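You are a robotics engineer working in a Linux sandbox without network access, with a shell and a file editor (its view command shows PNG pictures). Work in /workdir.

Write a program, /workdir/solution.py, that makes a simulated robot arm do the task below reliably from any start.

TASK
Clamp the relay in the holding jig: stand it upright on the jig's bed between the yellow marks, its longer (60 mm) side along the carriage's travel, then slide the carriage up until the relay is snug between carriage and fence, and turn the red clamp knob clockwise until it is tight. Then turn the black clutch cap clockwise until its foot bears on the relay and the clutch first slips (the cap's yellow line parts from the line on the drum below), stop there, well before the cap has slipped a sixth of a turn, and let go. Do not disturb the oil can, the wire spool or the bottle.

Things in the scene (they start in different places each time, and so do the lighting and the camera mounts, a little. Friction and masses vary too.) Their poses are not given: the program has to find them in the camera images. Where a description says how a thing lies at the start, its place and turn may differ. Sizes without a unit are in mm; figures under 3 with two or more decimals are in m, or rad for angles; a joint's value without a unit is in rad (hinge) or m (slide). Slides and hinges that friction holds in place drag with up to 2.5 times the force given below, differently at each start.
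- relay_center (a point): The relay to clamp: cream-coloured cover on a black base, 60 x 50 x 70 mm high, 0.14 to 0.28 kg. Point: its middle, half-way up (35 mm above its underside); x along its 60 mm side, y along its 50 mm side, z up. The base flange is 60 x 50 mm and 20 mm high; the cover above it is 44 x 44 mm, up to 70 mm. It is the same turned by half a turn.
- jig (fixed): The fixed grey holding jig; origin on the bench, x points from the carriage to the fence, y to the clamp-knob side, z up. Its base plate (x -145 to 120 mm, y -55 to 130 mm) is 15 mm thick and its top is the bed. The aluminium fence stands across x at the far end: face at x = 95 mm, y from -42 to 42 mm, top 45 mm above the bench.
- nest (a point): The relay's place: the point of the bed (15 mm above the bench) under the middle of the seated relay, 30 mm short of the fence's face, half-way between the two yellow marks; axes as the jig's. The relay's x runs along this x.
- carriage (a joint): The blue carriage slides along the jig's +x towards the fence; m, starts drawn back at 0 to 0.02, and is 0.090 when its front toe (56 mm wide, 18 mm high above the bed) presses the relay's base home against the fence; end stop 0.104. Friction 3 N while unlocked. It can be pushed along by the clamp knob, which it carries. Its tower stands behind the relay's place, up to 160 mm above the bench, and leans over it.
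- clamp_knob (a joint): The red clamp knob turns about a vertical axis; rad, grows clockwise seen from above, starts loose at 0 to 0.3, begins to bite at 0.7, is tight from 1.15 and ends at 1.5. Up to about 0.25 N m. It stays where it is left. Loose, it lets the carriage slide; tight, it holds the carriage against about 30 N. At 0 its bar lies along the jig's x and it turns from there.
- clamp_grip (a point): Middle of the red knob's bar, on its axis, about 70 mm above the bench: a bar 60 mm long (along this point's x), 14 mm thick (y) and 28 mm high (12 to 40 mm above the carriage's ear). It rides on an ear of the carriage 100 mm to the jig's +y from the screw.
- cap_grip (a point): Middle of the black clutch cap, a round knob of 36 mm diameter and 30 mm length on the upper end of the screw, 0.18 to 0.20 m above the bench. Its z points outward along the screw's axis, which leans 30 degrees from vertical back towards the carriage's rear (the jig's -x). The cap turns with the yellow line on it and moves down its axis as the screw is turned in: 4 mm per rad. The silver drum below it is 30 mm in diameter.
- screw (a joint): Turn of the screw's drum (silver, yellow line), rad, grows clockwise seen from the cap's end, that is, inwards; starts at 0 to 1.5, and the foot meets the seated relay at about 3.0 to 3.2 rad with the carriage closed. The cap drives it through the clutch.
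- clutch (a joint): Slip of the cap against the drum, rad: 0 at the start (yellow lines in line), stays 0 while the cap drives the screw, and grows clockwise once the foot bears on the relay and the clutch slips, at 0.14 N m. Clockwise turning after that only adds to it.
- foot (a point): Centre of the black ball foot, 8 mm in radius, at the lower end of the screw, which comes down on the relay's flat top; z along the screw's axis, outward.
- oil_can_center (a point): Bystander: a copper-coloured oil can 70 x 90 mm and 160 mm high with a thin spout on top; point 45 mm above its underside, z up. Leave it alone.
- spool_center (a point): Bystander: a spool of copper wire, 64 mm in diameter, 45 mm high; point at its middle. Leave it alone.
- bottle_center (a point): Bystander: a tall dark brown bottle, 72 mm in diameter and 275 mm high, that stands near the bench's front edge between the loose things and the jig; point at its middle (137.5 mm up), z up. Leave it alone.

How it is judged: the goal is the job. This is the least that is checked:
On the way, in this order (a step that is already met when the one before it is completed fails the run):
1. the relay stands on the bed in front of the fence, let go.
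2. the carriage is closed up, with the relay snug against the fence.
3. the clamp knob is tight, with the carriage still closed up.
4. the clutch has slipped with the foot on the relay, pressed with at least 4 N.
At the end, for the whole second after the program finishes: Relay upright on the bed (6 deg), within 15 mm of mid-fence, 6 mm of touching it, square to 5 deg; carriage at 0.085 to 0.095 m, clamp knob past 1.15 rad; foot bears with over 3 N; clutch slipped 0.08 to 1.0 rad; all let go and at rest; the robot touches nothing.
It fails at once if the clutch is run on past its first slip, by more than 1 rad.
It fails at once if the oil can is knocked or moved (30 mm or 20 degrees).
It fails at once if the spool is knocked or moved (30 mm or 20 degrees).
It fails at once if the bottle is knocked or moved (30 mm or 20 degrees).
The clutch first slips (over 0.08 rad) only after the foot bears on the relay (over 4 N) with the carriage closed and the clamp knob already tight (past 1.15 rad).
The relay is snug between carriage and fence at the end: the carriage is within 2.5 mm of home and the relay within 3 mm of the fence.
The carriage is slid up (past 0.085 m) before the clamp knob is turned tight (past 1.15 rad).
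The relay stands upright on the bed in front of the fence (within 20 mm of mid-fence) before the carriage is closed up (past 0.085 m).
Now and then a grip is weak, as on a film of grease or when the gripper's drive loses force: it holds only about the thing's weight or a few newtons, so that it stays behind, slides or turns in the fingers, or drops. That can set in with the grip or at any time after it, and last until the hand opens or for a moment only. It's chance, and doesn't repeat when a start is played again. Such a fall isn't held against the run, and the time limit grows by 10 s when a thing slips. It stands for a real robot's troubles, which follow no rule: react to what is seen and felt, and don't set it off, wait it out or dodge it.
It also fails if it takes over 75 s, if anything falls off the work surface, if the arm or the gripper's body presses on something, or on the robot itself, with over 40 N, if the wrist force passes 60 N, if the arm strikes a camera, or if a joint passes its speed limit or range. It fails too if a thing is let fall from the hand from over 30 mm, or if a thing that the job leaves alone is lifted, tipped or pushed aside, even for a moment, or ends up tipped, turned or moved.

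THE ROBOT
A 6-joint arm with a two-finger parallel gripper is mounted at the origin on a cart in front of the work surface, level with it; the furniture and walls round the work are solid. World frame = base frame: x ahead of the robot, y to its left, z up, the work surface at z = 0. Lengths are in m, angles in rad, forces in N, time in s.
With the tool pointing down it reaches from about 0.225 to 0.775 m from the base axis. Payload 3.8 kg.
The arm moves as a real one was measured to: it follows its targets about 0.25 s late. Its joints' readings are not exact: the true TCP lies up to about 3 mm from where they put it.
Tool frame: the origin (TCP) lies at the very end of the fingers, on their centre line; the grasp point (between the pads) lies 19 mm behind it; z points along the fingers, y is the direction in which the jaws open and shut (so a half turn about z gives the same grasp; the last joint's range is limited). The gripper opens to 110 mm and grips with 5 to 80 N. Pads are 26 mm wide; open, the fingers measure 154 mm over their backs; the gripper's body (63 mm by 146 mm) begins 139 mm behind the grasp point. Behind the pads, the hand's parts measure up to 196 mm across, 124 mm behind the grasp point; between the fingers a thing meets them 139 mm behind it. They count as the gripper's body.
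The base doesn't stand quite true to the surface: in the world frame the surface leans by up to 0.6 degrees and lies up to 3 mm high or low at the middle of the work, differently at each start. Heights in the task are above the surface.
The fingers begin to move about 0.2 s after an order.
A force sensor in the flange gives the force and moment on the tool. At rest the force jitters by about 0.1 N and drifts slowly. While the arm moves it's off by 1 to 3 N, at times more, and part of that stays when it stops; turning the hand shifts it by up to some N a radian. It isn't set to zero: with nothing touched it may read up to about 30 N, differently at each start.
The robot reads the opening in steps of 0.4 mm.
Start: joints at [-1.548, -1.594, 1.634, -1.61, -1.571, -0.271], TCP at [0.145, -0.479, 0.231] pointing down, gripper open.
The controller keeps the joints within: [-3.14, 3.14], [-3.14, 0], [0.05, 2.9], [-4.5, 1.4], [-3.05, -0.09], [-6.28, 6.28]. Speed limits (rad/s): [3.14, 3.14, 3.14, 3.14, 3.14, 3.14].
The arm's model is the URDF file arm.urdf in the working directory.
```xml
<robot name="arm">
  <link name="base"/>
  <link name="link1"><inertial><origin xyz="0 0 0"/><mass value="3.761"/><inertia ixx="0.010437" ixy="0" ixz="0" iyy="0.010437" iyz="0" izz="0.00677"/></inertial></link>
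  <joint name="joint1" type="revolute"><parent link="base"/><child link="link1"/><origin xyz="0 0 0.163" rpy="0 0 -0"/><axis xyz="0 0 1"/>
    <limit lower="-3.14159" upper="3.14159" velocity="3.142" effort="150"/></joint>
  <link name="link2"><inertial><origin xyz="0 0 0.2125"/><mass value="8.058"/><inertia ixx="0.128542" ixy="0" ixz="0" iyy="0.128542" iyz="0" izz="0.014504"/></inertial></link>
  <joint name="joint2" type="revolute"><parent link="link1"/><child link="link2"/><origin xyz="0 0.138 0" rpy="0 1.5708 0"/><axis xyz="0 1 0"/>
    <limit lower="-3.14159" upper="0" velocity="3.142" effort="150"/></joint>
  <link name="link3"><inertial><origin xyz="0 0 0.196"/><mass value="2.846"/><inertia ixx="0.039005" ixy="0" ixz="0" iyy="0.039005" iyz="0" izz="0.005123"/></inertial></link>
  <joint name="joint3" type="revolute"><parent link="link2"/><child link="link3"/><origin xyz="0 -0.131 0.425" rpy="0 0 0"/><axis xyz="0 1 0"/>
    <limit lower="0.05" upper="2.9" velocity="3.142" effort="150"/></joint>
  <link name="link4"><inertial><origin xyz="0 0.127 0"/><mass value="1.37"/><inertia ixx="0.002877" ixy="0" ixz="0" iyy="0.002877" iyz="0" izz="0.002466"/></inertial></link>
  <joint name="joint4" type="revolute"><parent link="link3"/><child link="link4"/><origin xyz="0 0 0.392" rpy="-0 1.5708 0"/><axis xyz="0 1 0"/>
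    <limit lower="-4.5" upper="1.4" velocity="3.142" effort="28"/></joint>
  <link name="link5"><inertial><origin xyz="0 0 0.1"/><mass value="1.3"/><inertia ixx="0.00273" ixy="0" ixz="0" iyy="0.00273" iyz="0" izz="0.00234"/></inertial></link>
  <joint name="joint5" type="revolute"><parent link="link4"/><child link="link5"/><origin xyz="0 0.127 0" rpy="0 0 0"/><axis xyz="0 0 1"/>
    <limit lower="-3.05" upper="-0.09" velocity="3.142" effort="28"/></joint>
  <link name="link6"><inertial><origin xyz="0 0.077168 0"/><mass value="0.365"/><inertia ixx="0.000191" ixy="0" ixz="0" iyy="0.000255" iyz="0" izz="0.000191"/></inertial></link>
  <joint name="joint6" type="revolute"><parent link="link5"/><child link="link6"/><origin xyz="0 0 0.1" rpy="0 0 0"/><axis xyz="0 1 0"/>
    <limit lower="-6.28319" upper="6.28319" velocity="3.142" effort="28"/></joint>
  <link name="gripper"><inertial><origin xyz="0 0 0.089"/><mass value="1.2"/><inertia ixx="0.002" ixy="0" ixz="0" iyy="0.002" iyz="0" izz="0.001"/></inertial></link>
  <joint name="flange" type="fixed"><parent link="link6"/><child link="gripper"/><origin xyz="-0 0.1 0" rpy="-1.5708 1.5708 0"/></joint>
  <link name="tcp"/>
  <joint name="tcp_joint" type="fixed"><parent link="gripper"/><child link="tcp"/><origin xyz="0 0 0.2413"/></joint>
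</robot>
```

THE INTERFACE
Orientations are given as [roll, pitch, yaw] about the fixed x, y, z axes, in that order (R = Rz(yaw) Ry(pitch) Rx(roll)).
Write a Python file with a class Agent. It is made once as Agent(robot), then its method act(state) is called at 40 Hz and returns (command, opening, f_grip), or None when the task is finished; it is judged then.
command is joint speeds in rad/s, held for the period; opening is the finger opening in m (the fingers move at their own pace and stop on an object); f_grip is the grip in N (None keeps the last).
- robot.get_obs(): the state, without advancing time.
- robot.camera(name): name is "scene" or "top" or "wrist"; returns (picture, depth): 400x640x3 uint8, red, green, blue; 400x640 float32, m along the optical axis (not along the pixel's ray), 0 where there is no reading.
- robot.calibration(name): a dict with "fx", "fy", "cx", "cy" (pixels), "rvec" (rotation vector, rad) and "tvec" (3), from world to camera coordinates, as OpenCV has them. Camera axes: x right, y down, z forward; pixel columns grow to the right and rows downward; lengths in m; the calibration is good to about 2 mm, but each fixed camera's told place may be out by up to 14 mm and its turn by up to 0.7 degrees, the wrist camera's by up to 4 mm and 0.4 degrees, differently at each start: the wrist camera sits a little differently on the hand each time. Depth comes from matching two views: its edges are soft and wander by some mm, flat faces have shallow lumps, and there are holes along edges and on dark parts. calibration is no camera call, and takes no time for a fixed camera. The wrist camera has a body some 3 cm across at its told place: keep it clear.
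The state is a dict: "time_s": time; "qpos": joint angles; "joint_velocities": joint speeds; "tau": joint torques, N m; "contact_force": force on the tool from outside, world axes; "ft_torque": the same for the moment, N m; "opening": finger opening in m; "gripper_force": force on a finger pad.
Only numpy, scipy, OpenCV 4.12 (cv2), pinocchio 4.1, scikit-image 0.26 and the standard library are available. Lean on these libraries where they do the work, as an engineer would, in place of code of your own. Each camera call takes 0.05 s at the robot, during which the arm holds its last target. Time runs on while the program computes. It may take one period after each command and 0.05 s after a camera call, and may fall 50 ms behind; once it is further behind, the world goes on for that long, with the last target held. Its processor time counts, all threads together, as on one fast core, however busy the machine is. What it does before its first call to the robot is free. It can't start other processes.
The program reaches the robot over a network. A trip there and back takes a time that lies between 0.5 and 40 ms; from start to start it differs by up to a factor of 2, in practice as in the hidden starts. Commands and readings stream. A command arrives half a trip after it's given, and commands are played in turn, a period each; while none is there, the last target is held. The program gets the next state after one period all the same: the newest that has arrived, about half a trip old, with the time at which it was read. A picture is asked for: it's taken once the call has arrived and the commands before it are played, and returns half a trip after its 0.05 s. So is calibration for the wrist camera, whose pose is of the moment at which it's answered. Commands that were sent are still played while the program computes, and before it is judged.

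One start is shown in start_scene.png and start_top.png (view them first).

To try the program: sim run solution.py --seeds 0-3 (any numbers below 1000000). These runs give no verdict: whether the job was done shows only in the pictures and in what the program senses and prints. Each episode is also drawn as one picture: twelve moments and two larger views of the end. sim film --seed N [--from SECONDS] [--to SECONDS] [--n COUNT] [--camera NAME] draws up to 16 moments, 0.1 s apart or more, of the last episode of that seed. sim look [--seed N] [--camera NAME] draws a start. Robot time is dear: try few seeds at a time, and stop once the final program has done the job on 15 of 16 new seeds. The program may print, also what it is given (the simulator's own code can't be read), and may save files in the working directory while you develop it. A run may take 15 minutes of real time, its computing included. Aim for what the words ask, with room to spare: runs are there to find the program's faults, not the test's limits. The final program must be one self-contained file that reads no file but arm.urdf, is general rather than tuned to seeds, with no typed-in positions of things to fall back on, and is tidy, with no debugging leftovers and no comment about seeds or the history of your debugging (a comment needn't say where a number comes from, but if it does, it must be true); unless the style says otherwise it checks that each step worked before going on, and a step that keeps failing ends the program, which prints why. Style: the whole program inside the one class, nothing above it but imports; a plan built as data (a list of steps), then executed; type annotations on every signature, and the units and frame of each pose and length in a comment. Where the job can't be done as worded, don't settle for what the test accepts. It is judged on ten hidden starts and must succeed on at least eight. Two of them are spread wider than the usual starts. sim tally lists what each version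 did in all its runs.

View /workdir/start_scene.png

View /workdir/start_top.png

```bash
cd /workdir; ls -la; sim --help; sim run --help; sim look --help; sim film --help; nproc; python -V
```

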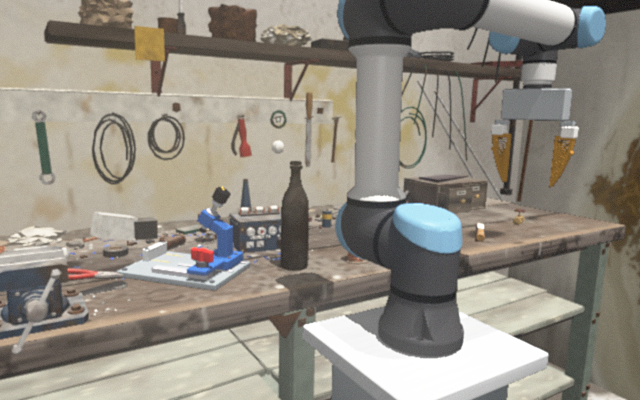

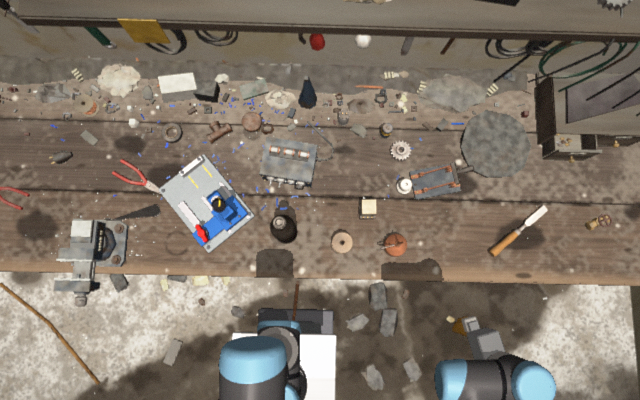

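```text
total 876
drwxr-xr-x  3 agent agent   4096 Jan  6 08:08 .
drwxr-xr-x 23 root  root    4096 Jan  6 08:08 ..
-rw-r--r--  1 agent agent   2853 Jan  1  1970 arm.urdf
drwxr-xr-x  2 agent agent   4096 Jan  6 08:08 pics
-rw-r--r--  1 agent agent 429238 Jan  1  1970 start_scene.png
-rw-r--r--  1 agent agent 446532 Jan  1  1970 start_top.png
usage: sim [-h] {run,look,film,tally} ...

positional arguments:
  {run,look,film,tally}

options:
  -h, --help            show this help message and exit
usage: sim run [-h] [--seeds SEEDS] [--film] program

positional arguments:
  program

options:
  -h, --help     show this help message and exit
  --seeds SEEDS
  --film
usage: sim look [-h] [--seed SEED] [--camera CAMERA]

options:
  -h, --help       show this help message and exit
  --seed SEED
  --camera CAMERA
usage: sim film [-h] [--seed SEED] [--from START] [--to STOP] [--n N]
                [--camera CAMERA]

options:
  -h, --help       show this help message and exit
  --seed SEED
  --from START
  --to STOP
  --n N
  --camera CAMERA
4
Python 3.13.15
```

```bash
cd /workdir; cat arm.urdf | head -5; for s in 1 2 3; do sim look --seed $s; done; sim look --seed 1 --camera wrist; ls -la pics; sim tally; python -c "import matplotlib; print('mpl')"; python -c "import cv2, pinocchio, skimage; print('ok')"
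```

```text
<robot name="arm">
  <link name="base"/>
  <link name="link1"><inertial><origin xyz="0 0 0"/><mass value="3.761"/><inertia ixx="0.010437" ixy="0" ixz="0" iyy="0.010437" iyz="0" izz="0.00677"/></inertial></link>
  <joint name="joint1" type="revolute"><parent link="base"/><child link="link1"/><origin xyz="0 0 0.163" rpy="0 0 -0"/><axis xyz="0 0 1"/>
    <limit lower="-3.14159" upper="3.14159" velocity="3.142" effort="150"/></joint>
picture: /workdir/pics/look_1.png
picture: /workdir/pics/look_2.png
picture: /workdir/pics/look_3.png
picture: /workdir/pics/look_4.png
total 1640
drwxr-xr-x 2 agent agent   4096 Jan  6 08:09 .
drwxr-xr-x 3 agent agent   4096 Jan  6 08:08 ..
-rw-r--r-- 1 agent agent 436601 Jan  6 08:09 look_1.png
-rw-r--r-- 1 agent agent 435624 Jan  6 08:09 look_2.png
-rw-r--r-- 1 agent agent 433221 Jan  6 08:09 look_3.png
-rw-r--r-- 1 agent agent 356583 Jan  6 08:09 look_4.png
no runs yet
ok
Traceback (most recent call last):
  File "<string>", line 1, in <module>
    import matplotlib; print('mpl')
    ^^^^^^^^^^^^^^^^^
ModuleNotFoundError: No module named 'matplotlib'
```

View /workdir/pics/look_1.png

View /workdir/pics/look_2.png

View /workdir/pics/look_4.png

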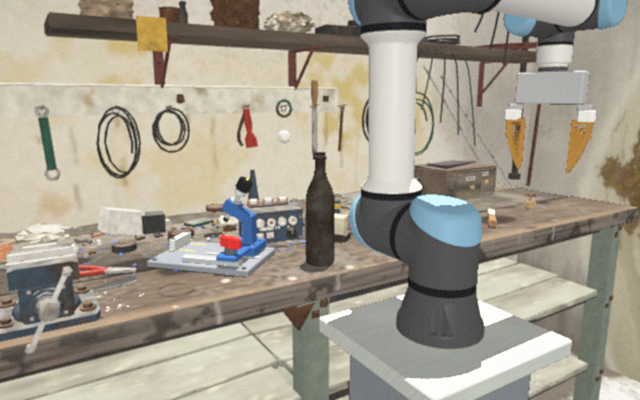

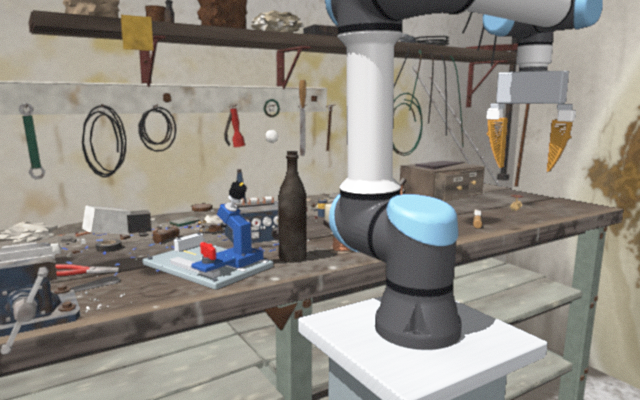

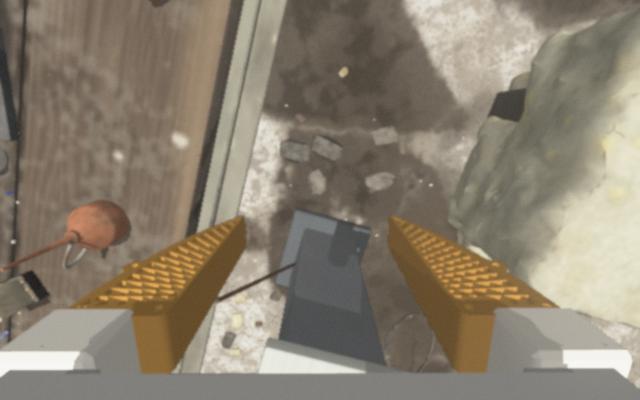

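```bash
cd /workdir; mkdir -p data dev; cat > dev/cap.py <<'E'
import numpy as np, pickle, os, time
class Agent:
    def __init__(s, robot):
        s.r=robot
    def act(s, st):
        d={'st':st}
        for n in ('top','scene','wrist'):
            im,dp=s.r.camera(n); d[n]=(im,dp,s.r.calibration(n))
        k=len([f for f in os.listdir('/workdir/data') if f.startswith('s')])
        pickle.dump(d,open(f'/workdir/data/s{k}.pkl','wb'))
        print(k,st, d['wrist'][2], d['top'][2],d['scene'][2])
        return None
E
time sim run dev/cap.py --seeds 0-0; ls data
```

```text
seed 0: ran (1.52 s)
  peaks (forces smoothed over 0.04 s; joint_speed as a share of its limit): {'wrist_N': 0.02, 'joint_speed': 0.0}
  printed:
    0 {'time_s': 0.0, 'qpos': array([-1.5483  , -1.594296,  1.6338  , -1.610304, -1.5708  , -0.271308]), 'joint_velocities': array([ 0.00107448, -0.00067279, -0.00213827, -0.00076576, -0.00167504,
           -0.00020954]), 'tau': array([-8.26609483e-02, -2.29863445e+01, -2.45888496e+01, -2.83430746e+00,
           -4.59234812e-03,  2.20449844e-03]), 'contact_force': array([  9.11067837,  17.67567077, -29.61726965]), 'ft_torque': array([ 0.60458917, -0.59937473, -0.1703246 ]), 'gripper_force': 0.0, 'opening': 0.110366} {'fx': 302.6955499445011, 'fy': 302.6955499445011, 'cx': 320.09759148056287, 'cy': 195.73206033582287, 'rvec': array([-0.45244135,  3.05020319,  0.37855447]), 'tvec': array([-0.00133749,  0.45263738,  0.58018156])} {'fx': 449.7655102296358, 'fy': 449.7655102296358, 'cx': 323.68135074984957, 'cy': 202.24113844830993, 'rvec': array([ 2.13540587, -2.14264031,  0.1620514 ]), 'tvec': array([-0.07523831,  0.5606286 ,  1.36822056])} {'fx': 482.6519346508489, 'fy': 482.6519346508489, 'cx': 315.2185976503784, 'cy': 199.2271439778177, 'rvec': array([ 0.95514277, -1.81372769,  1.44036447]), 'tvec': array([0.17919951, 0.2199116 , 0.86079887])}
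1 run
s0.pkl

real	0m4.854s
user	0m0.033s
sys	0m0.000s
```

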